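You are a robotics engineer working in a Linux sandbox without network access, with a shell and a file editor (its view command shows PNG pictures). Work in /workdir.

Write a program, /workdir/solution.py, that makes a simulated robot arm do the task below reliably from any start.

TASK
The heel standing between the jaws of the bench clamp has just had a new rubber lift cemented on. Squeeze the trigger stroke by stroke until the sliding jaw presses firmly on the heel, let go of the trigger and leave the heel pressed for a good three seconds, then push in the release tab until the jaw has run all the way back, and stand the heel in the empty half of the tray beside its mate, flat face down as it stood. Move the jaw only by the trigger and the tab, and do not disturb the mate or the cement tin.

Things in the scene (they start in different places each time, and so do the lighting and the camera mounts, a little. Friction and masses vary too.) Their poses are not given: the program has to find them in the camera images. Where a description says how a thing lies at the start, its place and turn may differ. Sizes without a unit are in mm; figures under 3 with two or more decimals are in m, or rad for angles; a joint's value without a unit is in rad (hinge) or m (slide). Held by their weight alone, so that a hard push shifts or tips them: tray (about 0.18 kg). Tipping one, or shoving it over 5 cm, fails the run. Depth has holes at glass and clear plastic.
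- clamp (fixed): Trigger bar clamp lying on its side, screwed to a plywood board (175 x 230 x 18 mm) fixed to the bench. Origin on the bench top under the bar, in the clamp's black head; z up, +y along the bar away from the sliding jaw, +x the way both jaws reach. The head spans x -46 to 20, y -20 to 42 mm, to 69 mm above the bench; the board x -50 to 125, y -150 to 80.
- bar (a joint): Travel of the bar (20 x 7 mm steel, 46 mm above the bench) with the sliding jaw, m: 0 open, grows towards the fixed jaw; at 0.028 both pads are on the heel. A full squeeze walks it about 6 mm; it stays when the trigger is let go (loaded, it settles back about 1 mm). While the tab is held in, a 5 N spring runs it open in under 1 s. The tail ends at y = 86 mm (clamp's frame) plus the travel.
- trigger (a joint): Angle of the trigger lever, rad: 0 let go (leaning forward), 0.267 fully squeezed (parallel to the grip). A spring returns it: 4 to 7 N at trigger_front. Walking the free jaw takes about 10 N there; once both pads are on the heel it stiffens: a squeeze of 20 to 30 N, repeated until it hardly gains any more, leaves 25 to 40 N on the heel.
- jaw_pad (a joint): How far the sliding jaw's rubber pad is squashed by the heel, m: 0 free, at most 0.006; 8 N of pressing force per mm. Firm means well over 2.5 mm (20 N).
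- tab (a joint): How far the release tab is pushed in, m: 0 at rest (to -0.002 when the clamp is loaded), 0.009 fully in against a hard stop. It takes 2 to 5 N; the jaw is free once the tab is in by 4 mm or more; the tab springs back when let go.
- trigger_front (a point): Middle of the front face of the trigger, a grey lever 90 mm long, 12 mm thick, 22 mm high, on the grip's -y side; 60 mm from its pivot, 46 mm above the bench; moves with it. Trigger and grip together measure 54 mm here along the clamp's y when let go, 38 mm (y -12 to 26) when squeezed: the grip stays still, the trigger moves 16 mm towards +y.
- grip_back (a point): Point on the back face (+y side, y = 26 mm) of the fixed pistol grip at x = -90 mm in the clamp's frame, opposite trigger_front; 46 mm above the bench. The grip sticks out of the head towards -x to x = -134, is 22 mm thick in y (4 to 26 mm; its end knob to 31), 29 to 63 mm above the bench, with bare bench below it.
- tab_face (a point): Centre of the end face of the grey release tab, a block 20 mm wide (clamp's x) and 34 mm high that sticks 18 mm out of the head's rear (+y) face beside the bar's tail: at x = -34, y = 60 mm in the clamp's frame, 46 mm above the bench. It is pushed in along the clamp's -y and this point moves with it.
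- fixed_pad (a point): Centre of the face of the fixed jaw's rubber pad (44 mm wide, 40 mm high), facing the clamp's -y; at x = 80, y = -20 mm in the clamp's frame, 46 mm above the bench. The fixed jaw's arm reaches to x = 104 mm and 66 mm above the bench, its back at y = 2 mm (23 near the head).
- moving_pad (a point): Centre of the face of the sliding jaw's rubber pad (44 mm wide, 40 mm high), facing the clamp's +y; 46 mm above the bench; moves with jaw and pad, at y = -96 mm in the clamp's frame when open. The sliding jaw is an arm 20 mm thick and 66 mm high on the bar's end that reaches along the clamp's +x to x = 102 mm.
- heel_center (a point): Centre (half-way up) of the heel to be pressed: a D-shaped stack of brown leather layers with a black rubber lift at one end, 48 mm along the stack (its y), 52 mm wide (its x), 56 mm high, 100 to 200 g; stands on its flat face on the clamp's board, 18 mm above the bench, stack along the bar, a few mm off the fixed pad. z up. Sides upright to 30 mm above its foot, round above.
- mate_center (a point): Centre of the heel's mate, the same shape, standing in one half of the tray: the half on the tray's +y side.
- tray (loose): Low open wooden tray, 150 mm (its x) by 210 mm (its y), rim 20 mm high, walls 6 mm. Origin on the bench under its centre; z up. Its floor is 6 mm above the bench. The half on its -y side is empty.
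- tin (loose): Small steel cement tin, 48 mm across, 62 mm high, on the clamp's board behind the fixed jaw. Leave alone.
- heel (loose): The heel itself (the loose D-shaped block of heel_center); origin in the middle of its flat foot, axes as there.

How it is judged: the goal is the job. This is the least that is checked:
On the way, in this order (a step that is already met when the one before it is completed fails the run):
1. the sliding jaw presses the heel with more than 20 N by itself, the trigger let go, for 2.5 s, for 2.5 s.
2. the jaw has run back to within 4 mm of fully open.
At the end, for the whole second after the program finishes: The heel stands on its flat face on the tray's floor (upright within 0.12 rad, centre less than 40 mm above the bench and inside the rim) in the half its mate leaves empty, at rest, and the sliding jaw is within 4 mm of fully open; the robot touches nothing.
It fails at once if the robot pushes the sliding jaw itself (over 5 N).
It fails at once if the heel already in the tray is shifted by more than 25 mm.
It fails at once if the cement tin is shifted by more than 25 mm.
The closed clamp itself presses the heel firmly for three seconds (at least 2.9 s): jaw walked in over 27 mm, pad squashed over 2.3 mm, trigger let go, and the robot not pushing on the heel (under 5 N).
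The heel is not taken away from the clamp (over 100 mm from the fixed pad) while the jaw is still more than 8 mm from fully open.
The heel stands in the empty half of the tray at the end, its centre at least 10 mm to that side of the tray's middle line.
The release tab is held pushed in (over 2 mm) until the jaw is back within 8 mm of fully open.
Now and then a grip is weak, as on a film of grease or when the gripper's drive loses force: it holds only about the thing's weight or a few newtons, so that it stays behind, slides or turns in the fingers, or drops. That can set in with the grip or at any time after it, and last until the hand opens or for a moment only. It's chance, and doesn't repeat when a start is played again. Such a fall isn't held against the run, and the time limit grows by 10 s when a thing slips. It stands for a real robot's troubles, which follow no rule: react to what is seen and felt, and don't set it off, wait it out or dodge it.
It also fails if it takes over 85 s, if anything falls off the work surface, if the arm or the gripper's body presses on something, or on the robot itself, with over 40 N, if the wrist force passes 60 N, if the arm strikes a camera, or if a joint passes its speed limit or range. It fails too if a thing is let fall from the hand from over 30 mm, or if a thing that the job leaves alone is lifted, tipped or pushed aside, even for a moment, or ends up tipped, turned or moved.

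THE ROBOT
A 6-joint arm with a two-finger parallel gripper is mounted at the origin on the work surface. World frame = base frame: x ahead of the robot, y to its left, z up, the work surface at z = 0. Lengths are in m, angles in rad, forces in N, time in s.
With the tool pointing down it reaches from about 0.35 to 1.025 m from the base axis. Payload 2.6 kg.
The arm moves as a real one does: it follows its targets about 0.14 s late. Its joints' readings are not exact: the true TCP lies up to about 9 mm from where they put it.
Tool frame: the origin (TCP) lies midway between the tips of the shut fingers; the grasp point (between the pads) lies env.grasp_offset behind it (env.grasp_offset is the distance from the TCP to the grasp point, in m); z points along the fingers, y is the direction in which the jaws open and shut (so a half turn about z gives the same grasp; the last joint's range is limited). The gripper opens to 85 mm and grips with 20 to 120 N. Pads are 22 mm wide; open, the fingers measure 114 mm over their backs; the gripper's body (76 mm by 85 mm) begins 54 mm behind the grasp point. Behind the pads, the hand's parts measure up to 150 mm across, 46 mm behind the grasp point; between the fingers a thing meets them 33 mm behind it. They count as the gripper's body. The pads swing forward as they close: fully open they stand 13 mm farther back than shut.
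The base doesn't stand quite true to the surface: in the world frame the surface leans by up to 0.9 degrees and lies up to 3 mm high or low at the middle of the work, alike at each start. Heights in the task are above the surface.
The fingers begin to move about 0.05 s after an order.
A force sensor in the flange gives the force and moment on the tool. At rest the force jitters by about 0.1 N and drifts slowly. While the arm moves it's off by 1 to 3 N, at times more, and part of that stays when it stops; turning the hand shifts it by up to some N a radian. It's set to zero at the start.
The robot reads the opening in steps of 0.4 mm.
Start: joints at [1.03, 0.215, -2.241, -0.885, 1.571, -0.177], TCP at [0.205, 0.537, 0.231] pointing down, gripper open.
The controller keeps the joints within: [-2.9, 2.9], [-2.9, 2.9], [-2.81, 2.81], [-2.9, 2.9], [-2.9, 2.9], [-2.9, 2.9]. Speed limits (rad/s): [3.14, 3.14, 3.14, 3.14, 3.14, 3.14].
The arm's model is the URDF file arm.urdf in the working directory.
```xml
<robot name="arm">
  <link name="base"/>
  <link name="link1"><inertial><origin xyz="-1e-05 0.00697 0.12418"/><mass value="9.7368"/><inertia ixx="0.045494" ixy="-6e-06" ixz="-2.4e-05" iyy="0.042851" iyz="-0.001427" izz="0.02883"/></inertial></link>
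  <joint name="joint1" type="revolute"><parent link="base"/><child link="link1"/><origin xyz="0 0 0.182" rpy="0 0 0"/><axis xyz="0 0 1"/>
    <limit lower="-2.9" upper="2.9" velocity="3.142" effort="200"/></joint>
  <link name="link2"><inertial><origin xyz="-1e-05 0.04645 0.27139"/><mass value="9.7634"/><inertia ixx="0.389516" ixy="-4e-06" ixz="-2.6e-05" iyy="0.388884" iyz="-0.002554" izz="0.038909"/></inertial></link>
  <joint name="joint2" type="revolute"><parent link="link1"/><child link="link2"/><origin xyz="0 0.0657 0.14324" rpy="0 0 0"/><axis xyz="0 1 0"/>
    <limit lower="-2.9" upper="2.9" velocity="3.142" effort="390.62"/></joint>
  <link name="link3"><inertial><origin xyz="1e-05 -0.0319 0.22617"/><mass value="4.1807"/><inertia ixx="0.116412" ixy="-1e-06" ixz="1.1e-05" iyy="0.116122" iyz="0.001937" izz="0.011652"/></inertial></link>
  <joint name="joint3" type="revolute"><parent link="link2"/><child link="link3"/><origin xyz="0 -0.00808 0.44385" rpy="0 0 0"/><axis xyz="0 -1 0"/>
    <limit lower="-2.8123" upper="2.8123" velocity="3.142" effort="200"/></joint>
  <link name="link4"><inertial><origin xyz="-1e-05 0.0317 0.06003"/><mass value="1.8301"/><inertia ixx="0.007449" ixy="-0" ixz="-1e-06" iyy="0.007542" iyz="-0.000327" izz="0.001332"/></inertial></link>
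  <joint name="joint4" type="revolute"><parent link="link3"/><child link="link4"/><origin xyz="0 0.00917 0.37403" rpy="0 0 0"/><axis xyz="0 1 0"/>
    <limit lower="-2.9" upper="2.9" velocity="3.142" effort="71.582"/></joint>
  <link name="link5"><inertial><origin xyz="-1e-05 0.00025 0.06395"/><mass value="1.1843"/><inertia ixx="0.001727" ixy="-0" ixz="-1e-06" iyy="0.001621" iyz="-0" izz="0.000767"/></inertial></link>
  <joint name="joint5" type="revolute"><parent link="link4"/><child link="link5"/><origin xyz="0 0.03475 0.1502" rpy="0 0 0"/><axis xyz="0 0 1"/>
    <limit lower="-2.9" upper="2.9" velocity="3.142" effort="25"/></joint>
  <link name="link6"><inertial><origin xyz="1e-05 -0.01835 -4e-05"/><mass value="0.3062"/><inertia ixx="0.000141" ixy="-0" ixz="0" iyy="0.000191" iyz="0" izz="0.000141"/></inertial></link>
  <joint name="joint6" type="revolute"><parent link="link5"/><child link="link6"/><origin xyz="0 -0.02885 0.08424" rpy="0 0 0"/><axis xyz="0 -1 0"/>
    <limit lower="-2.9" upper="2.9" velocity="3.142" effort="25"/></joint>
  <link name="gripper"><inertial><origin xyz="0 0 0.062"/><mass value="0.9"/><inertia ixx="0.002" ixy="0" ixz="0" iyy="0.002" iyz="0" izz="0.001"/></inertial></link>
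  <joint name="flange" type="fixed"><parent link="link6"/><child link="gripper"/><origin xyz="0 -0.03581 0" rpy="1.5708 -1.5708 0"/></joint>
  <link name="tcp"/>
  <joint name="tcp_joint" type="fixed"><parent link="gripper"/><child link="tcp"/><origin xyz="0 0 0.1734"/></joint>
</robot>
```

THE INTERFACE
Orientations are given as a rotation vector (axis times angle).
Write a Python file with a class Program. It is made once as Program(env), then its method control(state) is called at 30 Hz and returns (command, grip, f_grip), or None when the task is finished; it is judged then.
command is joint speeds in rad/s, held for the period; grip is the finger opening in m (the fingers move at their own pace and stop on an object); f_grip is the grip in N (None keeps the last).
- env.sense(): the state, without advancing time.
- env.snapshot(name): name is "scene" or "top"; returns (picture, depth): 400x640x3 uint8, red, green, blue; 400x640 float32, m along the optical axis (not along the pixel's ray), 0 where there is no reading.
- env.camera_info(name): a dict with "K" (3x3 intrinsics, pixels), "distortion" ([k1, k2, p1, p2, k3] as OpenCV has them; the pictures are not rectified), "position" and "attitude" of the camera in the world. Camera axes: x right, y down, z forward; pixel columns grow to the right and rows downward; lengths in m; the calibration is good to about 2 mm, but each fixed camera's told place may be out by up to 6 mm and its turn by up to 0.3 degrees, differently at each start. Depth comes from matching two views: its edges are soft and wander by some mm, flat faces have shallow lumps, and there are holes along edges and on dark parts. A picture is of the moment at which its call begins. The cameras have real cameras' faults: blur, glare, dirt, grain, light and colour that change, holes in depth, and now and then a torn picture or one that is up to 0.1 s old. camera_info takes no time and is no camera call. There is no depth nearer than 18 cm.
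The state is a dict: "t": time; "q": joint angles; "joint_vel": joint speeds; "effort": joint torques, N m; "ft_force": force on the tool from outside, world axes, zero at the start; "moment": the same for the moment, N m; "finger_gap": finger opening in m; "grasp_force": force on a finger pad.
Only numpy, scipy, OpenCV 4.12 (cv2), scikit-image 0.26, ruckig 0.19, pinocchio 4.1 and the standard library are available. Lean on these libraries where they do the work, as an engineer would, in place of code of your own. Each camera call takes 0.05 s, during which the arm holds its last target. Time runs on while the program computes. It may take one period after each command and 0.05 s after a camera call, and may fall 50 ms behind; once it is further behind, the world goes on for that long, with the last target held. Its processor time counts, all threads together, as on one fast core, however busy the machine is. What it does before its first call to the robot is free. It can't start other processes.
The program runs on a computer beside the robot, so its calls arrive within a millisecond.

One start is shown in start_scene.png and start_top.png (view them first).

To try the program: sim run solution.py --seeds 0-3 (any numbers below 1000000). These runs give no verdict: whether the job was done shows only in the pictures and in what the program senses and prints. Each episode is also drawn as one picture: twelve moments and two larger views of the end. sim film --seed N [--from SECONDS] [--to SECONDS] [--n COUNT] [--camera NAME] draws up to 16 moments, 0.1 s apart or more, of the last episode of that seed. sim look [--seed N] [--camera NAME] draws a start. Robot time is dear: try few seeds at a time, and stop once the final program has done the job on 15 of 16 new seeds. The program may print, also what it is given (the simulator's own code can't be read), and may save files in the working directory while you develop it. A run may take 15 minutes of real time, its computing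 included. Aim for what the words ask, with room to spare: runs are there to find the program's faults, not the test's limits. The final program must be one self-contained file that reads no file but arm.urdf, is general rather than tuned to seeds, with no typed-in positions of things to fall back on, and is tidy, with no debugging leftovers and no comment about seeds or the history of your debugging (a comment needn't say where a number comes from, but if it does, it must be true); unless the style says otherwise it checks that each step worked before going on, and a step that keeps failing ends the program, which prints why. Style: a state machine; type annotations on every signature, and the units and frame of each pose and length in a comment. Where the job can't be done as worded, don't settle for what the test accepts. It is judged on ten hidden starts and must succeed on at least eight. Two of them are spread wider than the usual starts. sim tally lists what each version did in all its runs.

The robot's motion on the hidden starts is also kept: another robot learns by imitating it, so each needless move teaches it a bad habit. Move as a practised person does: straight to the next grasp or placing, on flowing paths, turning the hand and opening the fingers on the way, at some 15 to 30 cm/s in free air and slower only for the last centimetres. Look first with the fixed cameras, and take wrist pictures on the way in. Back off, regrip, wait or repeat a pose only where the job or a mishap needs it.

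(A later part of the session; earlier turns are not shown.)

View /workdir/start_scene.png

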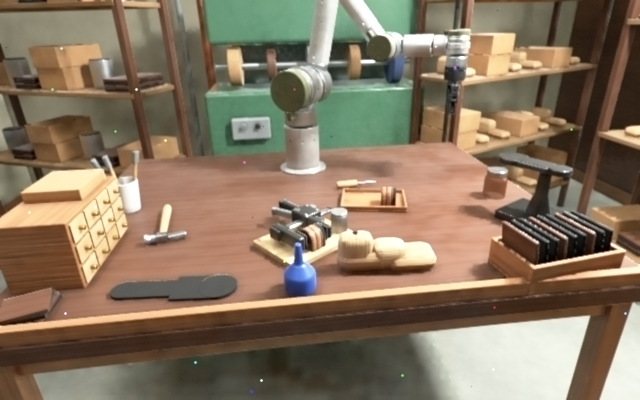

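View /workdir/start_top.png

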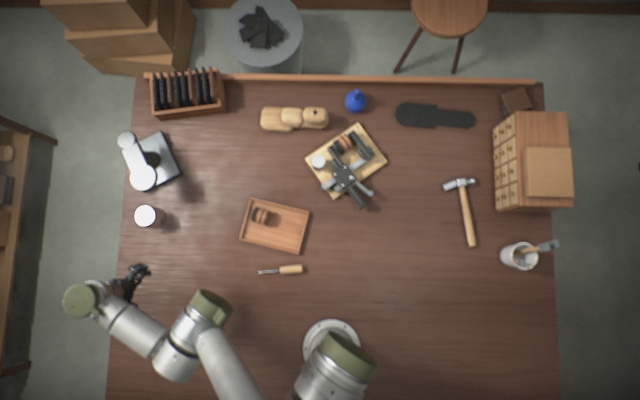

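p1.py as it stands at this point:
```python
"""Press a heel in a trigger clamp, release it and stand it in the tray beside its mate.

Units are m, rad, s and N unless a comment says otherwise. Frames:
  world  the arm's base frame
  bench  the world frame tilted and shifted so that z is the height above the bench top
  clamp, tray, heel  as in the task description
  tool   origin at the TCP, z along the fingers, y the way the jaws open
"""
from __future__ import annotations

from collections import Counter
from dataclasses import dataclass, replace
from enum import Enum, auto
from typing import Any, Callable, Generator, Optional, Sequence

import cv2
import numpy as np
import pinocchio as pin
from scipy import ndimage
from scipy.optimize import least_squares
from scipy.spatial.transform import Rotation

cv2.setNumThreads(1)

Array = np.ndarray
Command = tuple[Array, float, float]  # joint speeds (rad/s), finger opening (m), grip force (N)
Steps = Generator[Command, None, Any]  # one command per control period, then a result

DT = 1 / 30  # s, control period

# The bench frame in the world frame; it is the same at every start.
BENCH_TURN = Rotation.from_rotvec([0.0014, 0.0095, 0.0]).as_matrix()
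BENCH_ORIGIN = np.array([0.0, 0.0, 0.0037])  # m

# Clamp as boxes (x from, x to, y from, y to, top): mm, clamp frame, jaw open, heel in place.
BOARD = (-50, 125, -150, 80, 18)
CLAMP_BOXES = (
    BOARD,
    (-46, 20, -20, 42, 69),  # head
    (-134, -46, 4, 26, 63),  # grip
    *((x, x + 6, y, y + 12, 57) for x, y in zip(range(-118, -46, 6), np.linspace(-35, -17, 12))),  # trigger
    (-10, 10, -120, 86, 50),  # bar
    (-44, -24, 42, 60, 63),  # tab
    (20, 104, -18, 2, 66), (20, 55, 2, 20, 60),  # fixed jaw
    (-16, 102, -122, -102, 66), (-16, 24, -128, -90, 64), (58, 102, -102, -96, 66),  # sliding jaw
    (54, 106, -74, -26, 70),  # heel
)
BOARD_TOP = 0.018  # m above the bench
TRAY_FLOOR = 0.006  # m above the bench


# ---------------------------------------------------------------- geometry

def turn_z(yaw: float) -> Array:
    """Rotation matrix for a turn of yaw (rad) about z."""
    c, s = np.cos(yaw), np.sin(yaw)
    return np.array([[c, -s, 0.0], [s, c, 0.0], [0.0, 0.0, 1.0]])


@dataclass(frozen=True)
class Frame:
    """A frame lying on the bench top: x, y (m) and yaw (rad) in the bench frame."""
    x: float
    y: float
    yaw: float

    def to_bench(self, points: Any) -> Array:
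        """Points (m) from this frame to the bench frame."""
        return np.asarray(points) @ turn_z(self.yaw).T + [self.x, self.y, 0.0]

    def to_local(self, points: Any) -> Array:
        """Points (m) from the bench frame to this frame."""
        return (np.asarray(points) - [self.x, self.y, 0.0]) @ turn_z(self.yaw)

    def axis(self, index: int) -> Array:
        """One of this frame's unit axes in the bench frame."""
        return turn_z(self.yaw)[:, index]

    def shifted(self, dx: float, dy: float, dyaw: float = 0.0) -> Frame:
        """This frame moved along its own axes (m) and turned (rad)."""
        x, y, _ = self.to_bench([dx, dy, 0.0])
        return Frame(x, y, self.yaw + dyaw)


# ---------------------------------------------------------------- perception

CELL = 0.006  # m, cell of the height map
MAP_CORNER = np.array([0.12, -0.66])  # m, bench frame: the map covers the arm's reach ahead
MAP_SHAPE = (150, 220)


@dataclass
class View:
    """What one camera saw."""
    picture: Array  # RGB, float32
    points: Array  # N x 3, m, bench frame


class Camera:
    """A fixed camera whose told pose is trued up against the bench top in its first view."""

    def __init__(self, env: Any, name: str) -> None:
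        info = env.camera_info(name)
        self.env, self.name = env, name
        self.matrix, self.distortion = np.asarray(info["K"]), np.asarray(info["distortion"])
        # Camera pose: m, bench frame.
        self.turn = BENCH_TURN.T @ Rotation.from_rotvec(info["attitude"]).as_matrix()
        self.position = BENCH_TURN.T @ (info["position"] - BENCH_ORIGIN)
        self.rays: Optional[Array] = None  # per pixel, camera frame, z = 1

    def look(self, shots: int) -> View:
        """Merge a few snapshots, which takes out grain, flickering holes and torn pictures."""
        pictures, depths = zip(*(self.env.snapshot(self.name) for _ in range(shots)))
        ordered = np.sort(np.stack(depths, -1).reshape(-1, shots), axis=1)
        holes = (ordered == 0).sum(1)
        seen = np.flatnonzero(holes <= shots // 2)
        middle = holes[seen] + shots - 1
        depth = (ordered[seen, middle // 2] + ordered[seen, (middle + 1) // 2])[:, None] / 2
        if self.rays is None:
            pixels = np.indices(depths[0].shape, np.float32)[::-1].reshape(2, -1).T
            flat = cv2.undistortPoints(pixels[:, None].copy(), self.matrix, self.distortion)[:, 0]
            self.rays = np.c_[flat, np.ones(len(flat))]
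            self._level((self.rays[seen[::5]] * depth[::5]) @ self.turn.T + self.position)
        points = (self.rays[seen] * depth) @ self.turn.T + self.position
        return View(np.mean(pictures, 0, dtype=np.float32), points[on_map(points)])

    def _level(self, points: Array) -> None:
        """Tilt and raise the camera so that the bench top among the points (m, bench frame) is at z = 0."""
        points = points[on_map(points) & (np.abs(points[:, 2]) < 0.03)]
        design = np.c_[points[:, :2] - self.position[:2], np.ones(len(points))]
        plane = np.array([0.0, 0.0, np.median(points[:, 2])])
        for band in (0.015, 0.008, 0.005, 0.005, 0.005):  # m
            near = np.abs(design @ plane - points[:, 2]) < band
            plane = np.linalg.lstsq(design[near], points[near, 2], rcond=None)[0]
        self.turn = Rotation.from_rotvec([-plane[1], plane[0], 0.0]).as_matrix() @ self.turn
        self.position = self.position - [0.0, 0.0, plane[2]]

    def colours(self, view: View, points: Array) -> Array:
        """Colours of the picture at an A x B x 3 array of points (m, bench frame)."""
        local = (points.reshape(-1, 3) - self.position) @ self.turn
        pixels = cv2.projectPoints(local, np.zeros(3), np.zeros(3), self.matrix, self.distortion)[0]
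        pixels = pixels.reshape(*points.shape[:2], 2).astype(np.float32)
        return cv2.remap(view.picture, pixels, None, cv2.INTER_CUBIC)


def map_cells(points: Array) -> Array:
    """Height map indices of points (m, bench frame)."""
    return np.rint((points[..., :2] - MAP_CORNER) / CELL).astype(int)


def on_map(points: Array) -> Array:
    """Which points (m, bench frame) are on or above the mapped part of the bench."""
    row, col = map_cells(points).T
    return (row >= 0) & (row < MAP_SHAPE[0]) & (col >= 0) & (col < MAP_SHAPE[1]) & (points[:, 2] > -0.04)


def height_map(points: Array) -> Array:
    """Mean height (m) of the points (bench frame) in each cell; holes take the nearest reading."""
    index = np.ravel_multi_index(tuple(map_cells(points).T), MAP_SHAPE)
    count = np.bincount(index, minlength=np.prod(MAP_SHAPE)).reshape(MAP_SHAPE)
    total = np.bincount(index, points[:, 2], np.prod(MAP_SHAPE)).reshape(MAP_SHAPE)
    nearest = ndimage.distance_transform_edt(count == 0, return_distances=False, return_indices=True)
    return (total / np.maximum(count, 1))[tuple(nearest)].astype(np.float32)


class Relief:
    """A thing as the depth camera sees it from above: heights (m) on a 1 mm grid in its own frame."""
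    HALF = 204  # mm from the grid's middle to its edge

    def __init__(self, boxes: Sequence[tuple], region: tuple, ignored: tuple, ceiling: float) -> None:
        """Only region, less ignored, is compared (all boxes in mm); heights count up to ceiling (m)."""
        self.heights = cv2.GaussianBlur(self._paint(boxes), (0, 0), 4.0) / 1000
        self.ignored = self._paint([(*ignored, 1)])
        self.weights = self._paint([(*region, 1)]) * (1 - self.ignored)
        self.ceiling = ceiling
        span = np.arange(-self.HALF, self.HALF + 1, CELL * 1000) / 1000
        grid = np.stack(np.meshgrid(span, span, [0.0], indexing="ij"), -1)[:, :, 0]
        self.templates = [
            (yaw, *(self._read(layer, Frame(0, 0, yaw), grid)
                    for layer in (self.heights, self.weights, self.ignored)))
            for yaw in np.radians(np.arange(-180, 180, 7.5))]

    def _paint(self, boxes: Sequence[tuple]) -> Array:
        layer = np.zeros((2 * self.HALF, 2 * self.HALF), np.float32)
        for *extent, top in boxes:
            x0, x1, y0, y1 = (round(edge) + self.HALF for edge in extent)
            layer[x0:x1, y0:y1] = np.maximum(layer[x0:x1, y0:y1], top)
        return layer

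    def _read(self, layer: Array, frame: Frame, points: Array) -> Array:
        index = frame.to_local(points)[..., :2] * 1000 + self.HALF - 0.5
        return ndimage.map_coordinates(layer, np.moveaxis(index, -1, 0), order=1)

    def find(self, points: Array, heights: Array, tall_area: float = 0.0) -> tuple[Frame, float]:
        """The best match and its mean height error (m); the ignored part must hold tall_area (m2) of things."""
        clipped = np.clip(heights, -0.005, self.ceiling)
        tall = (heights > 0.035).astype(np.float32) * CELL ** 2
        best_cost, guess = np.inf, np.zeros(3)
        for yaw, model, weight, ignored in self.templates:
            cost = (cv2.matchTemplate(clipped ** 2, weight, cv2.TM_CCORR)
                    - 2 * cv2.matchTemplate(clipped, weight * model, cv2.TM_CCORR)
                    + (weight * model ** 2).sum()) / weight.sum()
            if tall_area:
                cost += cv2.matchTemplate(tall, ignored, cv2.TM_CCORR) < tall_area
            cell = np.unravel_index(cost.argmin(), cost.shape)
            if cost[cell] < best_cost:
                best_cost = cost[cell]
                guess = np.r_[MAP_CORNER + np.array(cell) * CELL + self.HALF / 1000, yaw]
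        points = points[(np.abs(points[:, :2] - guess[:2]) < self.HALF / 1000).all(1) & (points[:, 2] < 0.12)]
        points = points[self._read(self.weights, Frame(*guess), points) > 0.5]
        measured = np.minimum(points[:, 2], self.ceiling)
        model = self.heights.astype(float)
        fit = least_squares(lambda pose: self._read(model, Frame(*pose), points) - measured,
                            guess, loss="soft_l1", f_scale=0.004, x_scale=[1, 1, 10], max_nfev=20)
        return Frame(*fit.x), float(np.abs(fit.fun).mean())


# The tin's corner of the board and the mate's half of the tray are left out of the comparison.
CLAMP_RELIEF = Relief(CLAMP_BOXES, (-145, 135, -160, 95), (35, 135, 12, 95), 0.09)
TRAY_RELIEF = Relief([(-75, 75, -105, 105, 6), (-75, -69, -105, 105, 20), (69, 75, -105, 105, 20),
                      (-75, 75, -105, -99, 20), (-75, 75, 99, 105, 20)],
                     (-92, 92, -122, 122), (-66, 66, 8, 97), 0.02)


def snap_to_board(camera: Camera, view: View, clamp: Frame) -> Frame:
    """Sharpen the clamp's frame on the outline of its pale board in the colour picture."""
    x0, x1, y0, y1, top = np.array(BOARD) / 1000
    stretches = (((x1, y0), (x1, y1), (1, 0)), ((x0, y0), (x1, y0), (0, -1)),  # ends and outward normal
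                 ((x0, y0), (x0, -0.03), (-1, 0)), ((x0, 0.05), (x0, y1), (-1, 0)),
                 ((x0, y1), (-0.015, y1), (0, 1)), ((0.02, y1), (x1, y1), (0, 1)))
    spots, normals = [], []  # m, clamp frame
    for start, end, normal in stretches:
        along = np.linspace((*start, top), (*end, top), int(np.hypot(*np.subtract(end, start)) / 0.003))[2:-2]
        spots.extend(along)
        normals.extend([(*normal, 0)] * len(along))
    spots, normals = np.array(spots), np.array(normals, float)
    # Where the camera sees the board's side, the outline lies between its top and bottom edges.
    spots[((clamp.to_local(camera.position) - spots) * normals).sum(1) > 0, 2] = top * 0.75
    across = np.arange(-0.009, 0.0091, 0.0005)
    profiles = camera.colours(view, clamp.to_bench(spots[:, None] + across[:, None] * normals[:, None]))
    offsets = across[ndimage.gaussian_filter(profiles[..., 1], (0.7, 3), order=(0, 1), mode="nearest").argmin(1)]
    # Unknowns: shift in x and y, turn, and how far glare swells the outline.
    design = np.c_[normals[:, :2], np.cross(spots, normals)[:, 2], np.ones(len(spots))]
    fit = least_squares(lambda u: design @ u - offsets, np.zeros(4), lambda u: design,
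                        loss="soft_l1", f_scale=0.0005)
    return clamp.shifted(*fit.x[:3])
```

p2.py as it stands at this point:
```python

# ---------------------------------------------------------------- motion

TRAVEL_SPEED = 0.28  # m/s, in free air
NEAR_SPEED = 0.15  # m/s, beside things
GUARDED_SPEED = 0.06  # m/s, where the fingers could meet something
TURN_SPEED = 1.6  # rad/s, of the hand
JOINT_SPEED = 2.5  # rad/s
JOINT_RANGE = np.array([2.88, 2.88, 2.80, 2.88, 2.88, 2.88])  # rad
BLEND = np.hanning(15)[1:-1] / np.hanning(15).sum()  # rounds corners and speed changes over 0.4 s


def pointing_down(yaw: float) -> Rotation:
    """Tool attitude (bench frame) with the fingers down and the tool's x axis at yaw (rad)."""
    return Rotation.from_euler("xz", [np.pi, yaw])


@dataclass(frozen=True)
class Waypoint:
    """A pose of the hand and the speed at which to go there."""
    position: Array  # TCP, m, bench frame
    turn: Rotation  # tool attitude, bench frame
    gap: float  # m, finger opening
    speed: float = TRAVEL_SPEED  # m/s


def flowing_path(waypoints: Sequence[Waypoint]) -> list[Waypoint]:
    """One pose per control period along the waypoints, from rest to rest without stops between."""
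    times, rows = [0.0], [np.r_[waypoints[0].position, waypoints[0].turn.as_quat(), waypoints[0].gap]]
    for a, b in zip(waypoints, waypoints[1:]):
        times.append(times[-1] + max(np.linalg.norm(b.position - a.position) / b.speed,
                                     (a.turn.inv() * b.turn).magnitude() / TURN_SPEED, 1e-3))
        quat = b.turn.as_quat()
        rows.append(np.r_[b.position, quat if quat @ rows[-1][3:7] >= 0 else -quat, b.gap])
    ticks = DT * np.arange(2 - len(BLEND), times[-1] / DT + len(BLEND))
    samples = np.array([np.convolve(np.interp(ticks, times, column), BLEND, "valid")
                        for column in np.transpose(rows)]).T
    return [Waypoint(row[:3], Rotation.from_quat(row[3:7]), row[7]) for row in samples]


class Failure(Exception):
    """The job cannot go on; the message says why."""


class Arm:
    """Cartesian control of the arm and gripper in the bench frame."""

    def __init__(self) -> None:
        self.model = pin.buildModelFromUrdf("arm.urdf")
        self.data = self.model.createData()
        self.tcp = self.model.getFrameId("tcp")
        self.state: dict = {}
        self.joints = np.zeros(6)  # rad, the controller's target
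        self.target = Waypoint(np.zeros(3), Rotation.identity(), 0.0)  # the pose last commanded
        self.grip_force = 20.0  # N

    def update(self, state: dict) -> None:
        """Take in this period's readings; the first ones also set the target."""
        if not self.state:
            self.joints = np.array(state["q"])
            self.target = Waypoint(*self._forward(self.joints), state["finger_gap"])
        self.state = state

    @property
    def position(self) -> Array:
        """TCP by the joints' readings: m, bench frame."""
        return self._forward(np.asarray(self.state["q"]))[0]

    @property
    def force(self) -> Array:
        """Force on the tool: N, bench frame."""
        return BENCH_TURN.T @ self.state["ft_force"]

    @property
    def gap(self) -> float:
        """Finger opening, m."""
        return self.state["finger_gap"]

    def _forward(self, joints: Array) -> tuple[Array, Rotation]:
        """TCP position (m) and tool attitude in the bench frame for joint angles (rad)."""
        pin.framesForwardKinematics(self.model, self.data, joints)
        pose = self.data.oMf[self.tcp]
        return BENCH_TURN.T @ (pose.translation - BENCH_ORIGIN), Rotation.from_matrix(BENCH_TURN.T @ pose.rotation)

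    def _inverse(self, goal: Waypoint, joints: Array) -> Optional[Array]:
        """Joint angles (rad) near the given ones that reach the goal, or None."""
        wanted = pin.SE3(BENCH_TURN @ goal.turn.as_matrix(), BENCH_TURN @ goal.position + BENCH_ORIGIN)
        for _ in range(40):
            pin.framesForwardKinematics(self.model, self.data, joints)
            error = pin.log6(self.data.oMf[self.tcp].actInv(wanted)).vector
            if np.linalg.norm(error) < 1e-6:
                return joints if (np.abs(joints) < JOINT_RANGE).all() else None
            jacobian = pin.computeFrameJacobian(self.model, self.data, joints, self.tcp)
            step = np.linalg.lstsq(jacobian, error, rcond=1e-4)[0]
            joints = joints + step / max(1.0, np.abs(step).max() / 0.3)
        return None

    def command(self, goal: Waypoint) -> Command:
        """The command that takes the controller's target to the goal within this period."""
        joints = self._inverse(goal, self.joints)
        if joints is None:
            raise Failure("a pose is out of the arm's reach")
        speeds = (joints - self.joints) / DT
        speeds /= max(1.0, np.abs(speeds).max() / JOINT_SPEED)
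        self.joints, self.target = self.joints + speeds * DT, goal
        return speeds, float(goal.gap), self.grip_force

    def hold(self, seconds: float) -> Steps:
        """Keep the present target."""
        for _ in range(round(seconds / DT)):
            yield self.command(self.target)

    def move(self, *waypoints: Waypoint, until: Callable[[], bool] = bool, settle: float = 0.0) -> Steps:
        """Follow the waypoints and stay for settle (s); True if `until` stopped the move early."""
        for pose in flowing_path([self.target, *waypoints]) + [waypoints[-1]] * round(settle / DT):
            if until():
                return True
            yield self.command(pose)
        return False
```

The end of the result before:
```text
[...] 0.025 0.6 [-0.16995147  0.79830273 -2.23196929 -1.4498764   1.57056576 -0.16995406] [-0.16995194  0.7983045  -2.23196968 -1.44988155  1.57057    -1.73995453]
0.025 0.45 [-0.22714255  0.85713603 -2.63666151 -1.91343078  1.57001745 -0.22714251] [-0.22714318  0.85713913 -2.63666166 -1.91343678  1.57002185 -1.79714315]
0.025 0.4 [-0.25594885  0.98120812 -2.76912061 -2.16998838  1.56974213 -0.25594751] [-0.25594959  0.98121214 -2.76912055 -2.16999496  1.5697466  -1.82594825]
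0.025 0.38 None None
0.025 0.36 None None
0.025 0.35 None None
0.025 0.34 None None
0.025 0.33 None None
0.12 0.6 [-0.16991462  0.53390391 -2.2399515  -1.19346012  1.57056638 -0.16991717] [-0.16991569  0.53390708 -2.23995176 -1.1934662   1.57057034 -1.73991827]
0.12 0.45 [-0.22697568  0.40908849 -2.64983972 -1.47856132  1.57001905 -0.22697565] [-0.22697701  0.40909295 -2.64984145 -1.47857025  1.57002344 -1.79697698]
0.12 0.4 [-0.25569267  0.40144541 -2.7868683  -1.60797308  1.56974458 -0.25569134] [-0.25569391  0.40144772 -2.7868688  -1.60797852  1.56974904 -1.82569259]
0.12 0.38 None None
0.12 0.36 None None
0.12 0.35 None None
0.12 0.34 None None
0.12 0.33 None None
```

```bash
cd /workdir; python3 - <<'E'
s=open('p1.py').read()
s=s.replace('''    picture: Array  # RGB, float32
    points: Array  # N x 3, m, bench frame
''','''    picture: Array  # rows x columns x 3, RGB
    cloud: Array  # rows x columns x 3, m, bench frame; NaN where there is no depth

    @cached_property
    def points(self) -> Array:
        """The N x 3 points (m, bench frame) over the mapped part of the bench."""
        return self.cloud[on_map(self.cloud)]
''').replace("from typing","from functools import cached_property\nfrom itertools import product\nfrom typing")
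a=s.index("        ordered = np.sort");b=s.index("    def _level")
s=s[:a]+'''        ordered = np.sort(np.stack(depths, -1), axis=-1)
        holes = (ordered == 0).sum(-1, keepdims=True)
        middle = np.minimum(holes + shots - np.array([1, 0]), 2 * shots - 2) // 2
        depth = np.where(holes > shots // 2, np.nan, np.take_along_axis(ordered, middle, -1).mean(-1, keepdims=True))
        if self.rays is None:
            pixels = np.indices(depths[0].shape, np.float32)[::-1].reshape(2, -1).T
            flat = cv2.undistortPoints(pixels[:, None].copy(), self.matrix, self.distortion)[:, 0]
            self.rays = np.c_[flat, np.ones(len(flat))].reshape(*depths[0].shape, 3)
            self._level((self.rays[::2, ::2] * depth[::2, ::2]) @ self.turn.T + self.position)
        return View(np.mean(pictures, 0, dtype=np.float32), (self.rays * depth) @ self.turn.T + self.position)

'''+s[b:]
s=s.replace("(np.abs(points[:, 2]) < 0.03)]","(np.abs(points[..., 2]) < 0.03)]")
a=s.index("    def colours");b=s.index("def map_cells")
s=s[:a]+'''    def pixels(self, points: Array) -> Array:
        """Column and row at which points (m, bench frame) appear."""
        local = (points.reshape(-1, 3) - self.position) @ self.turn
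        pixels = cv2.projectPoints(local, np.zeros(3), np.zeros(3), self.matrix, self.distortion)[0]
        return pixels.reshape(*points.shape[:-1], 2).astype(np.float32)


'''+s[b:]
a=s.index("    row, col = map_cells");b=s.index("def height_map")
s=s[:a]+'''    (x0, y0), (x1, y1) = MAP_CORNER, MAP_CORNER + (np.array(MAP_SHAPE) - 1) * CELL
    return inside(points, (x0, y0, -0.04), (x1, y1, np.inf))


'''+s[b:]
s=s.replace('''@dataclass(frozen=True)
class Frame''','''def inside(points: Array, low: Sequence[float], high: Sequence[float]) -> Array:
    """Which points lie in the box between two corners (m, all in one frame)."""
    return np.logical_and.reduce([(points[..., i] > low[i]) & (points[..., i] < high[i]) for i in range(3)])


@dataclass(frozen=True)
class Frame''')
s=s.replace("    profiles = camera.colours(view, clamp.to_bench(spots[:, None] + across[:, None] * normals[:, None]))\n","    pixels = camera.pixels(clamp.to_bench(spots[:, None] + across[:, None] * normals[:, None]))\n    profiles = cv2.remap(view.picture, pixels, None, cv2.INTER_CUBIC)\n")
s+='''
def jaw_back(view: View, clamp: Frame) -> tuple[float, int]:
    """Where the sliding jaw's back is (y, m, clamp frame), and how many points show the strip it runs in."""
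    points = clamp.to_local(view.points)
    strip = points[inside(points, (0.028, -0.145, 0.0), (0.098, -0.06, 0.09))]
    high = np.sort(strip[strip[:, 2] > 0.045, 1])
    return (float(high[5:30].mean()), len(strip)) if len(high) >= 30 else (np.nan, 0)

'''
open('p1.py','w').write(s)

s=open('p2.py').read()
s=s.replace("GUARDED_SPEED = 0.06  # m/s, where the fingers could meet something\n","CLOSE_SPEED = 0.05  # m/s, for the last centimetres\nTOUCH_SPEED = 0.01  # m/s, when feeling for a hard contact\n")
s=s.replace("BLEND =","START_JOINTS = np.array([1.03, 0.215, -2.241, -0.885, 1.571, -0.177])  # rad\nBLEND =")
s=s.replace('''            self.joints = np.array(state["q"])
''','''            # At rest the joints sag a little from the controller's target.
            at_start = np.abs(state["q"] - START_JOINTS).max() < 0.015
            self.joints = np.array(START_JOINTS if at_start else state["q"])
''')
s=s.replace('''    def command(self''','''    def trace(self, waypoints: Sequence[Waypoint]) -> Optional[Array]:
        """Joint angles (rad) now and at each waypoint in turn, or None if one is out of reach."""
        trail = [self.joints]
        for waypoint in waypoints:
            joints = self._inverse(waypoint, trail[-1])
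            if joints is None or (np.abs(joints) > JOINT_RANGE - 0.02).any():
                return None
            trail.append(joints)
        return np.array(trail)

    def command(self''')
s=s.replace("return joints if (np.abs(joints) < JOINT_RANGE).all() else None","return joints")
s=s.replace("        speeds = (joints - self.joints) / DT","        speeds = (np.clip(joints, -JOINT_RANGE, JOINT_RANGE) - self.joints) / DT")
s=s.replace('''    return [Waypoint(row[:3], Rotation.from_quat(row[3:7]), row[7]) for row in samples]
''','''    turns = Rotation.from_quat(samples[:, 3:7])
    # Bow the path outwards where a straight line would take the wrist too near the base.
    wrist = (samples[:, :3] - turns.apply([0.0, 0.0, WRIST_TO_TCP]))[:, :2]
    radius = np.linalg.norm(wrist, axis=1, keepdims=True)
    samples[:, :2] += wrist / radius * np.maximum(min(INNER_REACH, radius[0, 0], radius[-1, 0]) - radius, 0.0)
    return [Waypoint(row[:3], turn, row[7]) for row, turn in zip(samples, turns)]
''').replace("START_JOINTS = np","WRIST_TO_TCP = 0.209  # m, along the tool's z\nINNER_REACH = 0.398  # m, the wrist's least distance from the base axis\nSTART_JOINTS = np")
s+='''    def brake(self) -> Steps:
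        """Come smoothly to rest after a move was cut short."""
        step = self.step
        for share in np.linspace(1.0, 0.0, 8)[1:]:
            yield self.command(replace(self.target, position=self.target.position + share * step))

    def rest_on_contact(self, direction: Array) -> Steps:
        """Take back the lead that the target has over the hand along a direction (unit, bench frame)."""
        lead = (self.target.position - self.position) @ direction
        yield self.command(replace(self.target, position=self.target.position - lead * direction))

'''
s=s.replace("        self.joints, self.target = self.joints + speeds","        self.step = goal.position - self.target.position\n        self.joints, self.target = self.joints + speeds")
s=s.replace("        self.grip_force = 20.0","        self.step = np.zeros(3)  # m, bench frame: how far the target moved in the last period\n        self.grip_force = 20.0")
open('p2.py','w').write(s)
E
cat > p1b.py <<'E'

HEEL_SIZE = np.array([0.052, 0.048, 0.056])  # m, heel frame
# The heel's faces as outward normals and distances from its centre (m, heel frame).
ARC = np.linspace(0.0, np.pi, 9)
HEEL_NORMALS = np.r_[np.c_[np.cos(ARC), 0 * ARC, np.sin(ARC)], [[0, 1, 0], [0, -1, 0], [0, 0, -1]]]
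HEEL_DISTANCES = np.r_[0.026 + 0.002 * np.sin(ARC), 0.024, 0.024, 0.028]
LIFT_BEGINS = 0.014  # m, heel frame: the black rubber lies beyond this y


@dataclass(frozen=True)
class HeelPose:
    """Where the heel is."""
    centre: Array  # m, bench frame
    turn: Rotation  # the heel's axes in the bench frame

    @property
    def up(self) -> Array:
        """The heel's z axis in the bench frame."""
        return self.turn.apply(UP)


def redness(picture: Array) -> Array:
    """A measure of colour that shadows hardly change: high on leather, near zero on rubber."""
    smooth = cv2.GaussianBlur(picture, (0, 0), 0.7)
    return (smooth[..., 0] - smooth[..., 2]) / (smooth.sum(-1) + 30)


def without_heel(camera: Camera, view: View, clamp: Frame) -> View:
    """The first view as it would be with no heel between the jaws."""
    heel = inside(clamp.to_local(view.cloud), (0.03, -0.09, BOARD_TOP), (0.125, -0.02, 0.1))
    cloud, rays = view.cloud.copy(), view.cloud[heel] - camera.position
    cloud[heel] = camera.position + rays * (BOARD_TOP - camera.position[2]) / rays[:, 2:]
    picture = view.picture.copy()
    picture[heel] = np.nan
    return View(picture, cloud)


def new_lump(view: View, empty: View) -> Optional[Array]:
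    """Rough centre (m, bench frame) of a heel-sized thing that the empty view does not show."""
    now, before = height_map(view.points), height_map(empty.points)
    arm = ndimage.binary_dilation((now > 0.15) | (before > 0.15), iterations=3)
    rise = np.where(arm, 0.0, now - before)
    labels, count = ndimage.label(ndimage.binary_opening(rise > 0.022, np.ones((3, 3))))
    if not count:
        return None
    lump = labels == 1 + np.argmax(ndimage.sum(rise, labels, np.arange(count) + 1))
    if lump.sum() * CELL ** 2 < 0.001:
        return None
    return np.r_[MAP_CORNER + np.argwhere(lump).mean(0) * CELL, np.percentile(now[lump], 85) - 0.026]


class HeelPatch:
    """The pixels around the heel in one view, against which poses of the heel are tried."""
    REACH = 17  # pixels from the patch's middle to its edge

    def __init__(self, camera: Camera, view: View, empty: View, centre: Array) -> None:
        """centre is the heel's rough centre: m, bench frame."""
        limit = np.array(view.cloud.shape[1::-1]) - self.REACH - 1
        column, row = np.clip(camera.pixels(centre).round().astype(int), self.REACH, limit)
        window = np.s_[row - self.REACH:row + self.REACH + 1, column - self.REACH:column + self.REACH + 1]
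        self.origin, self.rays = camera.position, camera.rays[window] @ camera.turn.T  # bench frame
        # Depths (m) along the optical axis, cut off a little behind the heel.
        far = (centre - self.origin) @ camera.turn[:, 2] + 0.07
        self.depth = np.minimum((view.cloud[window] - self.origin) @ camera.turn[:, 2], far)
        self.empty_depth = np.fmin((empty.cloud[window] - self.origin) @ camera.turn[:, 2], far)
        self.colour, self.empty_colour = redness(view.picture[window]), redness(empty.picture[window])
        self.empty_colour = np.where(np.isnan(self.empty_colour), np.median(self.colour), self.empty_colour)
        self.valid = self.depth > far - 0.13
        self.leather = np.percentile(self.colour[10:-10, 10:-10], 80)

    def errors(self, pose: HeelPose) -> Array:
        """Differences in depth and colour between the view and a heel drawn at the pose, scaled by their noise."""
        normals = pose.turn.apply(HEEL_NORMALS)
        slopes = np.tensordot(normals, self.rays, (1, 2))
        crossings = (HEEL_DISTANCES - normals @ (self.origin - pose.centre))[:, None, None] / (slopes + 1e-12)
        enter = np.where(slopes < 0, crossings, 0.0).max(0)
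        leave = np.where(slopes > 0, crossings, 9.0).min(0)
        spot = self.origin - pose.centre + self.rays * self._nearest(enter, leave)[..., None]
        return spot

E
cat > p3.py <<'E'

# ---------------------------------------------------------------- grasp planning

OPEN = 0.085  # m, the widest finger opening
GRASP_DEPTH = 0.015  # m, how far the TCP reaches past the heel's centre
CARRY_HEIGHT = 0.125  # m above the bench, of the heel's centre: its foot clears the tin


def pad_setback(gap: float) -> float:
    """How far (m) the swinging pads stand back from the TCP at an opening (m)."""
    link, inset = 0.057, 0.006  # m
    return float(np.sqrt(link ** 2 - inset ** 2) - np.sqrt(link ** 2 - (gap / 2 - inset) ** 2))


def intrusion(hand: Waypoint, heights: Array) -> float:
    """How deep (m) the hand at a pose would reach into the things of a height map."""
    tip, half = -pad_setback(hand.gap), hand.gap / 2
    outline = np.array([  # m, tool frame: fingertips, finger backs, knuckles, body
        *product((-0.011, 0, 0.011), (-half - 0.012, -half, half, half + 0.012), (tip,)),
        *product((-0.014, 0.014), (-half - 0.02, half + 0.02), (tip - 0.035,)),
        *product((-0.02, 0.02), (-0.075, -0.045, 0.045, 0.075), (-0.065,)),
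        *product((-0.038, 0.038), (-0.042, 0, 0.042), (-0.073, -0.11, -0.15))])
    points = hand.position + hand.turn.apply(outline)
    points = points[on_map(points)]
    return float(np.max(heights[tuple(map_cells(points).T)] - points[:, 2], initial=0.0))


@dataclass(frozen=True)
class Transfer:
    """How the heel is taken and stood down; both poses have the fingers open."""
    pick: Waypoint
    place: Waypoint
    width: float  # m, of the heel between the pads


def backed_off(hand: Waypoint, distance: float, speed: float) -> Waypoint:
    """The pose a distance (m) back along the fingers, gone to at speed (m/s)."""
    return replace(hand, position=hand.position - hand.turn.apply([0.0, 0.0, distance]), speed=speed)


def raised(hand: Waypoint, distance: float, speed: float) -> Waypoint:
    """The pose a distance (m) higher, gone to at speed (m/s)."""
    return replace(hand, position=hand.position + distance * UP, speed=speed)


def plan_transfer(arm: Arm, heel: HeelPose, tray: Frame, heights: Array) -> Transfer:
    """The plainest reachable grasp and placing that leave the heel upright in the tray's empty half.

    A heel that lies on its side is taken at a slant, so that the opposite slant stands it up.
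    """
    options = []
    for axis, side, tilt in product((0, 1), (1, -1), (0.0, 0.2, -0.2, 0.4, -0.4)):
        closing = side * heel.turn.as_matrix()[:, axis]
        approach = -heel.up - (UP - closing[2] * closing)
        if abs(closing[2]) > 0.72 or np.linalg.norm(approach) < 0.3:
            continue
        approach = Rotation.from_rotvec(tilt * closing).apply(approach / np.linalg.norm(approach))
        turn = Rotation.from_matrix(np.c_[np.cross(closing, approach), closing, approach])
        pick = Waypoint(heel.centre + GRASP_DEPTH * approach, turn, HEEL_SIZE[axis] + 0.028, CLOSE_SPEED)
        pick_cost = 200 * intrusion(pick, heights) + 4 * abs(tilt) + 3 * abs(closing[2]) + 0.5 * axis
        for quarter, across in product(range(4), (0.0, 0.015, -0.015)):
            standing = Rotation.from_euler("z", tray.yaw + quarter * np.pi / 2) * heel.turn.inv() * turn
            centre = tray.to_bench([across, -0.048, TRAY_FLOOR + HEEL_SIZE[2] / 2])
            place = Waypoint(centre + standing.apply([0, 0, GRASP_DEPTH]), standing, HEEL_SIZE[axis] + 0.018)
            cost = (pick_cost + 200 * intrusion(place, heights) + 30 * abs(across)
                    + 0.5 * (standing * turn.inv()).magnitude() + 0.8 * ((quarter + axis) % 2)
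                    + 0.3 * (turn * arm.target.turn.inv()).magnitude())
            options.append((cost, Transfer(pick, place, HEEL_SIZE[axis])))
    for _, option in sorted(options, key=lambda entry: entry[0]):
        if arm.trace([raised(option.pick, 0.08, 0.0), option.pick, raised(option.place, 0.09, 0.0),
                      option.place]) is not None:
            return option
    raise Failure("no grasp of the heel is within reach")


# ---------------------------------------------------------------- the job

# Places on the clamp: m, clamp frame.
TRIGGER_X = -0.088
GRIP_BACK_Y = 0.026
HANDLE_Y = -0.002  # midway between the grip's back and the trigger's front, let go
HANDLE_TIP_Z = 0.029  # of the fingertips, which centres the pads on the trigger
TAB_TOUCH = np.array([-0.036, 0.071, 0.038])  # TCP when the shut fingers' edge meets the tab at rest
PRESSED_HEEL = np.array([0.080, -0.044, 0.046])  # the heel's centre against the fixed pad
OVER_CLAMP = 0.098  # m above the bench, of the TCP

SQUEEZED_GAP = 0.038  # m, over trigger and grip
RELEASED_GAP = 0.064  # m, at which the trigger is free
SQUEEZE_FORCE = 30.0  # N
HEEL_FORCE = 25.0  # N
PRESS_TIME = 3.5  # s
MAX_STROKES = 14
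MAX_TRIES = 4


class State(Enum):
    """The steps of the job."""
    LOCATE = auto()
    TAKE_HANDLE = auto()
    PUMP = auto()
    LEAVE_PRESSED = auto()
    PUSH_TAB = auto()
    GRASP_HEEL = auto()
    CARRY = auto()
    LET_GO = auto()
    FIND_HEEL = auto()
    DONE = auto()


class Program:
    """The state machine. Each state is a generator that yields commands and returns the next state."""

    clamp: Frame  # as the top camera sees it
    tray: Frame  # as the top camera sees it
    heel: HeelPose  # as the top camera sees it
    transfer: Transfer
    grip_back: float  # m, clamp frame: the y at which the arm feels the grip's back
    free_force: Array  # N, bench frame: the force sensor's reading out of contact

    def __init__(self, env: Any) -> None:
        self.arm = Arm()
        self.cameras = [Camera(env, "top"), Camera(env, "scene")]
        self.first_views: list[View] = []
        self.open_jaw: list[tuple[float, int]] = []  # jaw_back in each first view
        self.heights = np.zeros(MAP_SHAPE)  # m, height map of everything but the heel
        self.arm_offset = np.zeros(3)  # m, bench frame: from where a thing is seen to where the arm feels it
        self.way_out: list[Waypoint] = []  # to pass through before going to the heel
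        self.tries: Counter = Counter()
        self.steps = self._run()

    def control(self, state: dict) -> Optional[Command]:
        """The command for this period, or None when the program has ended."""
        self.arm.update(state)
        return next(self.steps, None)

    def _run(self) -> Steps:
        handlers = {
            State.LOCATE: self._locate, State.TAKE_HANDLE: self._take_handle, State.PUMP: self._pump,
            State.LEAVE_PRESSED: self._leave_pressed, State.PUSH_TAB: self._push_tab,
            State.GRASP_HEEL: self._grasp_heel, State.CARRY: self._carry, State.LET_GO: self._let_go,
            State.FIND_HEEL: self._find_heel}
        state = State.LOCATE
        try:
            while state is not State.DONE:
                self.tries[state] += 1
                if self.tries[state] > MAX_TRIES:
                    raise Failure(f"it has been tried {MAX_TRIES} times")
                state = yield from handlers[state]()
            self._say("done: the heel stands in the tray")
        except Failure as reason:
            self._say(f"giving up at {state.name}: {reason}")

    def _say(self, message: str) -> None:
        print(f"{self.arm.state['t']:5.1f} s  {message}")

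    def _at_clamp(self, point: Any, turn: Rotation, gap: float, speed: float) -> Waypoint:
        """A waypoint with the TCP at a point (m, clamp frame)."""
        return Waypoint(self.clamp.to_bench(point) + self.arm_offset, turn, gap, speed)

    def _contact_force(self) -> Array:
        """Force of contact on the tool: N, clamp frame."""
        return (self.arm.force - self.free_force) @ turn_z(self.clamp.yaw)

    def _jaw_travel(self) -> float:
        """How far (m) the sliding jaw is from open, by the camera that the arm hides it from least."""
        readings = []
        for camera, (open_y, open_count) in zip(self.cameras, self.open_jaw):
            y, count = jaw_back(camera.look(3), self.clamp)
            readings.append((count / open_count if open_count else 0.0, y - open_y))
        print(readings)
        seen, travel = max(readings)
        if seen < 0.3:
            raise Failure("neither camera sees the sliding jaw")
        return travel

    def _locate(self) -> Steps:
        """Find the clamp and the tray."""
        self.first_views = [camera.look(3) for camera in self.cameras]
        top, view = self.cameras[0], self.first_views[0]
        heights = height_map(view.points)
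        clamp, clamp_error = CLAMP_RELIEF.find(view.points, heights)
        self.tray, tray_error = TRAY_RELIEF.find(view.points, heights, tall_area=0.001)
        if clamp_error > 0.01 or tray_error > 0.005:
            self._say("the clamp or the tray was not recognised")
            yield from self.arm.hold(DT)
            return State.LOCATE
        self.clamp = snap_to_board(top, view, snap_to_board(top, view, clamp))
        self.open_jaw = [jaw_back(first, self.clamp) for first in self.first_views]
        self.heights = height_map(without_heel(top, view, self.clamp).points)
        points = self.clamp.to_local(view.points)
        crown = points[inside(points, (0.035, -0.066, 0.05), (0.125, -0.036, 0.09))]
        if len(crown) < 30:
            self._say("no heel is seen between the jaws")
            return State.LOCATE
        centre = [np.percentile(crown[:, 0], [10, 90]).mean(), *PRESSED_HEEL[1:]]  # m, clamp frame
        self.heel = HeelPose(self.clamp.to_bench(centre), Rotation.from_euler("z", self.clamp.yaw))
        return State.TAKE_HANDLE

    def _take_handle(self) -> Steps:
        """Straddle trigger and grip, and close until a finger feels the grip's back."""
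        arm = self.arm
        for tilt, flip in product((0.0, 0.15, 0.3, 0.45), (0.0, np.pi)):  # a tilt reaches nearer the base
            turn = Rotation.from_rotvec(tilt * self.clamp.axis(1)) * pointing_down(self.clamp.yaw + flip)
            path = [self._at_clamp([TRIGGER_X, HANDLE_Y, z], turn, OPEN, speed) for z, speed in
                    ((OVER_CLAMP, TRAVEL_SPEED), (HANDLE_TIP_Z - pad_setback(0.056), NEAR_SPEED))]
            if arm.trace(path) is not None:
                break
        else:
            raise Failure("the trigger is out of reach")
        arm.grip_force = SQUEEZE_FORCE
        yield from arm.move(*path, settle=0.1)
        self.free_force = arm.force
        while arm.target.gap > 0.02:
            sideways = self._contact_force()[1]
            # grasp_force is the mean of both pads' forces and the wrist feels their difference.
            if arm.state["grasp_force"] > 1.0 and arm.state["grasp_force"] + sideways / 2 > 3.0:
                self.grip_back = self.clamp.to_local(arm.position)[1] + arm.gap / 2
                return State.PUMP
            give = min(sideways + 14.0, 0.0) * 0.001 * DT * self.clamp.axis(1)  # to a trigger at its stop
            closing = 0.08 if arm.target.gap > 0.072 else 0.04  # m/s
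            yield arm.command(replace(arm.target, position=arm.target.position + give,
                                      gap=arm.target.gap - closing * DT))
        self._say("the fingers did not feel the grip")
        yield from arm.move(replace(arm.target, gap=OPEN), settle=0.3)
        return State.TAKE_HANDLE

    def _work_trigger(self, gap: float, seconds: float) -> Steps:
        """Take the fingers to a gap (m), moving the hand so that the rear pad stays put on the grip."""
        arm, start = self.arm, self.arm.target.gap
        ticks, finger_delay = round(seconds / DT), 2  # the fingers answer sooner than the arm
        ramp = start + (gap - start) * (1 - np.cos(np.linspace(0, np.pi, ticks + 1)[1:])) / 2
        for ahead, now in zip(np.r_[ramp, [gap] * finger_delay], np.r_[[start] * finger_delay, ramp]):
            yield self._follow_pads(ahead, now)

    def _follow_pads(self, coming_gap: float, gap: float) -> Command:
        """Command a gap (m) and put the hand where it belongs for the gap that is coming (m)."""
        arm = self.arm
        # As the squeeze nears its full force the fingers stall, and the hand must not run on.
        lead = np.interp(arm.state["grasp_force"], [0.45 * SQUEEZE_FORCE, 0.8 * SQUEEZE_FORCE], [0.012, 0.0])
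        span = max(coming_gap, arm.gap - lead, SQUEEZED_GAP)  # m
        tips = self.clamp.to_bench([TRIGGER_X, self.grip_back - span / 2, HANDLE_TIP_Z])
        return arm.command(replace(arm.target, position=tips + arm.target.turn.apply([0, 0, pad_setback(span)]), gap=gap))

    def _pump(self) -> Steps:
        """Squeeze stroke by stroke until a full-force squeeze stops short and gains no more."""
        arm, shut, last_stop = self.arm, SQUEEZED_GAP - 0.005, 0.0
        for stroke in range(1, MAX_STROKES + 1):
            yield from self._work_trigger(shut, 0.55)
            gaps = [arm.gap]
            while len(gaps) < 20 and (len(gaps) < 4 or gaps[-4] - gaps[-1] > 0.0002):
                yield self._follow_pads(shut, shut)
                gaps.append(arm.gap)
            stop, firm = arm.gap, arm.state["grasp_force"] > 0.7 * SQUEEZE_FORCE
            print(stroke, stop, arm.state["grasp_force"], self._contact_force().round(1), self.grip_back)
            if firm:
                self.grip_back = self.clamp.to_local(arm.position)[1] + stop / 2
            yield from self._work_trigger(RELEASED_GAP, 0.4)
            if firm and stop > SQUEEZED_GAP + 0.003 and abs(stop - last_stop) < 0.001:
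                self.arm_offset = (self.grip_back - GRIP_BACK_Y) * self.clamp.axis(1)
                self._say(f"the trigger gains no more after {stroke} strokes")
                return State.LEAVE_PRESSED
            if firm:
                last_stop = stop
        raise Failure(f"the trigger has not stiffened after {MAX_STROKES} strokes")

    def _leave_pressed(self) -> Steps:
        """Go to the tab while the cement sets, and see that the jaw is on the heel."""
        arm, began = self.arm, self.arm.state["t"]
        ready = TAB_TOUCH + [0.0, 0.012, 0.0]  # m, clamp frame
        clear = [self._at_clamp([TRIGGER_X, HANDLE_Y, z], arm.target.turn, 0.078, speed) for z, speed in
                 ((HANDLE_TIP_Z - 0.004, 0.03), (0.08, NEAR_SPEED))]
        for tilt, quarter in product((0.0, 0.2), (np.pi / 2, -np.pi / 2)):
            turn = Rotation.from_rotvec(tilt * self.clamp.axis(1)) * pointing_down(self.clamp.yaw + quarter)
            path = [*clear, self._at_clamp([*ready[:2], OVER_CLAMP], turn, 0.0, TRAVEL_SPEED),
                    self._at_clamp(ready, turn, 0.0, NEAR_SPEED)]
            if arm.trace(path) is not None:
                break
        else:
            raise Failure("the release tab is out of reach")
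        yield from arm.move(*path)
        travel = self._jaw_travel()
        if travel < 0.022:
            self._say(f"the jaw has only moved {travel * 1000:.0f} mm")
            yield from arm.move(path[-2])
            return State.TAKE_HANDLE
        yield from arm.hold(DT)
        yield from arm.hold(began + PRESS_TIME - arm.state["t"])
        self.free_force = arm.force
        return State.PUSH_TAB

    def _push_tab(self) -> Steps:
        """Push the tab to its stop with the shut fingers and keep it there until the jaw is seen open."""
        arm, turn = self.arm, self.arm.target.turn
        stop_force = 6.0 + 3.0 * self.tries[State.PUSH_TAB]  # N
        path = [self._at_clamp(TAB_TOUCH - [0, depth, 0], turn, 0.0, speed)
                for depth, speed in ((0.003, 0.04), (0.014, TOUCH_SPEED))]
        if self.tries[State.PUSH_TAB] > 1:
            del path[0]
        yield from arm.move(*path, until=lambda: self._contact_force()[1] > stop_force)
        print('tab', self.clamp.to_local(arm.position - self.arm_offset))
        yield from arm.rest_on_contact(-self.clamp.axis(1))
        yield from arm.hold(0.6)
        travel = self._jaw_travel()
        if travel > 0.003:
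            self._say(f"the jaw is still {travel * 1000:.0f} mm from open")
            return State.PUSH_TAB
        self.way_out = [self._at_clamp(TAB_TOUCH + [0, 0.008, 0.002], turn, 0.0, 0.1),
                        self._at_clamp([*TAB_TOUCH[:2] + [0, 0.008], OVER_CLAMP], turn, 0.0, 0.2)]
        return State.GRASP_HEEL

    def _grasp_heel(self) -> Steps:
        """Go to the heel, opening the fingers on the way, and take it."""
        arm = self.arm
        plan = plan_transfer(arm, self.heel, self.tray, self.heights)
        pick, place = (replace(pose, position=pose.position + self.arm_offset) for pose in (plan.pick, plan.place))
        self.transfer = Transfer(pick, place, plan.width)
        yield from arm.move(*self.way_out, backed_off(pick, 0.07, TRAVEL_SPEED),
                            backed_off(pick, 0.008, NEAR_SPEED), pick)
        self.way_out = []
        arm.grip_force = HEEL_FORCE
        for _ in range(MAX_TRIES):
            gaps = [arm.gap]
            while len(gaps) < 45 and (len(gaps) < 10 or gaps[-4] - gaps[-1] > 0.0002):
                yield arm.command(replace(pick, gap=max(arm.target.gap - 0.08 * DT, plan.width - 0.02)))
                gaps.append(arm.gap)
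            if abs(arm.gap - plan.width) < 0.006 and arm.state["grasp_force"] > HEEL_FORCE / 2:
                return State.CARRY
            self._say(f"poor grip: {arm.gap * 1000:.0f} mm wide, {arm.state['grasp_force']:.0f} N")
            yield from arm.move(pick)
            if abs(gaps[-1] - plan.width) >= 0.006:
                break
        return State.FIND_HEEL

    def _carry(self) -> Steps:
        """Lift the heel, take it to the tray and lower it until the floor is felt."""
        arm, held = self.arm, self.arm.gap
        pick, place = arm.target, replace(self.transfer.place, gap=self.arm.target.gap)
        height = max(CARRY_HEIGHT - GRASP_DEPTH, pick.position[2] + 0.04)  # m above the bench, of the TCP
        off_pad = replace(pick, position=pick.position - 0.004 * self.clamp.axis(1))
        path = [raised(off_pad, 0.012, 0.1), raised(off_pad, height - pick.position[2], 0.2),
                raised(place, height - place.position[2], TRAVEL_SPEED), raised(place, 0.022, 0.2),
                raised(place, 0.005, CLOSE_SPEED), raised(place, -0.012, TOUCH_SPEED)]
        lifts: list[float] = []  # N, upward force on the tool during the last of the way down

        def slipped() -> bool:
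            return arm.gap < held - 0.008

        def landed() -> bool:
            away = arm.position - place.position
            if np.hypot(*away[:2]) > 0.02 or away[2] > 0.06:
                return False
            lifts.append(arm.force[2])
            return away[2] < 0.03 and lifts[-1] - np.median(lifts[-15:]) > 3.5

        stopped = yield from arm.move(*path, until=lambda: slipped() or landed())
        if slipped():
            self._say("the heel has slipped from the fingers")
            yield from arm.brake()
            return State.FIND_HEEL
        if not stopped:
            self._say("the tray's floor was not felt")
        yield from arm.rest_on_contact(-UP)
        return State.LET_GO

    def _let_go(self) -> Steps:
        """Open the fingers, draw back, and see that the heel stands where it was put."""
        arm, place = self.arm, self.transfer.place
        early = arm.position[2] - place.position[2]  # m; large if the heel has slid or turned in the fingers
        print('early', early, arm.gap)
        opened = replace(arm.target, gap=place.gap)
        yield arm.command(opened)
        yield from arm.hold(0.2)
        yield from arm.move(backed_off(opened, 0.1, 0.2))
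        points = self.tray.to_local(self.cameras[1].look(3).points)
        crown = points[inside(points, (-0.06, -0.095, 0.04), (0.06, -0.005, 0.09))]
        print('crown', len(crown), np.percentile(crown[:, 2], 90) if len(crown) else 0)
        standing = len(crown) > 30 and abs(np.percentile(crown[:, 2], 90) - TRAY_FLOOR - HEEL_SIZE[2]) < 0.007
        return State.DONE if standing and abs(early) < 0.005 and not self.tries[State.FIND_HEEL] else State.FIND_HEEL

    def _find_heel(self) -> Steps:
        raise Failure("todo")
E
sed -i 's|^DT = 1 / 30.*|&\nUP = np.array([0.0, 0.0, 1.0])|' p1.py
cat > dev_tail.py <<'E'

import pickle
Base=Program
class Rec:
    def __init__(s,e): s.e=e; s.shots=[]; s.info={}
    def camera_info(s,n): s.info[n]=s.e.camera_info(n); return s.info[n]
    def snapshot(s,n): r=s.e.snapshot(n); s.shots.append((n,r)); return r
class Program(Base):
    def __init__(s,env):
        s.rec=Rec(env); super().__init__(s.rec); s.log=[]
    def control(s,st):
        c=super().control(st); a=s.arm; C=s.clamp
        s.log.append((list(s.tries)[-1].name,np.r_[st['t'],C.to_local(a.target.position)*1000,C.to_local(a.position)*1000,(a.force-getattr(s,'free_force',0))@turn_z(C.yaw),a.target.gap*1000,a.gap*1000,st['grasp_force']]))
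        if c is None:
            k='%d'%(s.rec.info['top']['position'][0]*1e6)
            pickle.dump(s.log,open('data/log_%s.pkl'%k,'wb')); pickle.dump((s.rec.info,s.rec.shots),open('data/shots_%s.pkl'%k,'wb')); print('key',k,np.round([C.x,C.y,C.yaw,s.tray.x,s.tray.y,s.tray.yaw],3))
        return c
    def touch(s,tag,start,d,turn,L):
        a=s.arm;C=s.clamp
        yield from a.hold(.3)
        f0=a.force; w=turn_z(C.yaw)@d
        hit=yield from a.move(Waypoint(C.to_bench(np.array(start)+np.array(d)*L),turn,0,.01),until=lambda:-(a.force-f0)@w>3)
        print(tag,hit,np.round(C.to_local(a.position)*1000,1))
        yield from a.rest_on_contact(w)
        yield from a.move(Waypoint(C.to_bench(start),turn,0))
    def _run(s):
        yield from super()._run()
        if not PROBE: return
        a=s.arm;C=s.clamp;T=pointing_down(C.yaw+np.pi/2); W=lambda p,sp=.28:Waypoint(C.to_bench(p),T,0,sp)
        yield from a.move(W([.06,-.055,.12]),W([.06,-.055,.03],.15))
        yield from s.touch('board z (18)',[.06,-.055,.03],[0,0,-1],T,.026)
        yield from a.move(W([.04,-.055,.036],.1))
        yield from s.touch('bar x (~22)',[.04,-.055,.036],[-1,0,0],T,.035)
E
cat > mk.sh <<'E'
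cat p1.py p1b.py p2.py p3.py > solution.py
(cat solution.py; echo "PROBE=${1:-0}"; echo "DROP=${2:-0}"; cat dev_tail.py) > dev.py
E
sh mk.sh 1; sim run dev.py --seeds 0
```

```text
seed 0: ran (36.03 s, 0.22 s of it while the program computed)
  peaks (forces smoothed over 0.04 s; joint_speed as a share of its limit): {'wrist_N': 31.83, 'joint_speed': 0.49}
  printed:
    1 0.037442 29.322999715805054 [-5.1 10.5  6.9] 0.022214602044032306
    2 0.037442 30.70512503385544 [13.6 12.8 -6.1] 0.02215369311379802
    3 0.037442 30.310329794883728 [ 9.5 12.  -2.5] 0.022238811547714645
    4 0.037828 30.072553753852844 [ 8.  11.6 -0.7] 0.0222268866543444
    5 0.045162 31.109227817505598 [ 8.  12.1 -1.9] 0.02230594650100095
    6 0.04632 31.00153074013768 [ 7.3 10.6 -2. ] 0.022191181496319327
    7 0.04632 30.760719627141953 [ 7.6  9.7 -2.1] 0.022267299956774442
     12.8 s  the trigger gains no more after 7 strokes
    [(1.0516129032258064, 0.023923360240383384), (0.8727272727272727, 0.026965954113181215)]
    tab [-0.03553268  0.06180456  0.03858446]
    [(1.0236559139784946, -0.008132734510115674), (1.3272727272727274, -0.004507402872795205)]
    early -0.0003973295111735983 0.051338
    crown 162 0.05540476806666902
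     25.4 s  done: the heel stands in the tray
    board z (18) True [ 60.3 -55.3  12.3]
    bar x (~22) True [ 16.8 -55.3  36.4]
    key 330434 [ 0.511 -0.045 -0.518  0.621  0.189 -0.212]
seed 0 drawn, picture: /workdir/pics/film_9_0.png
1 run
```

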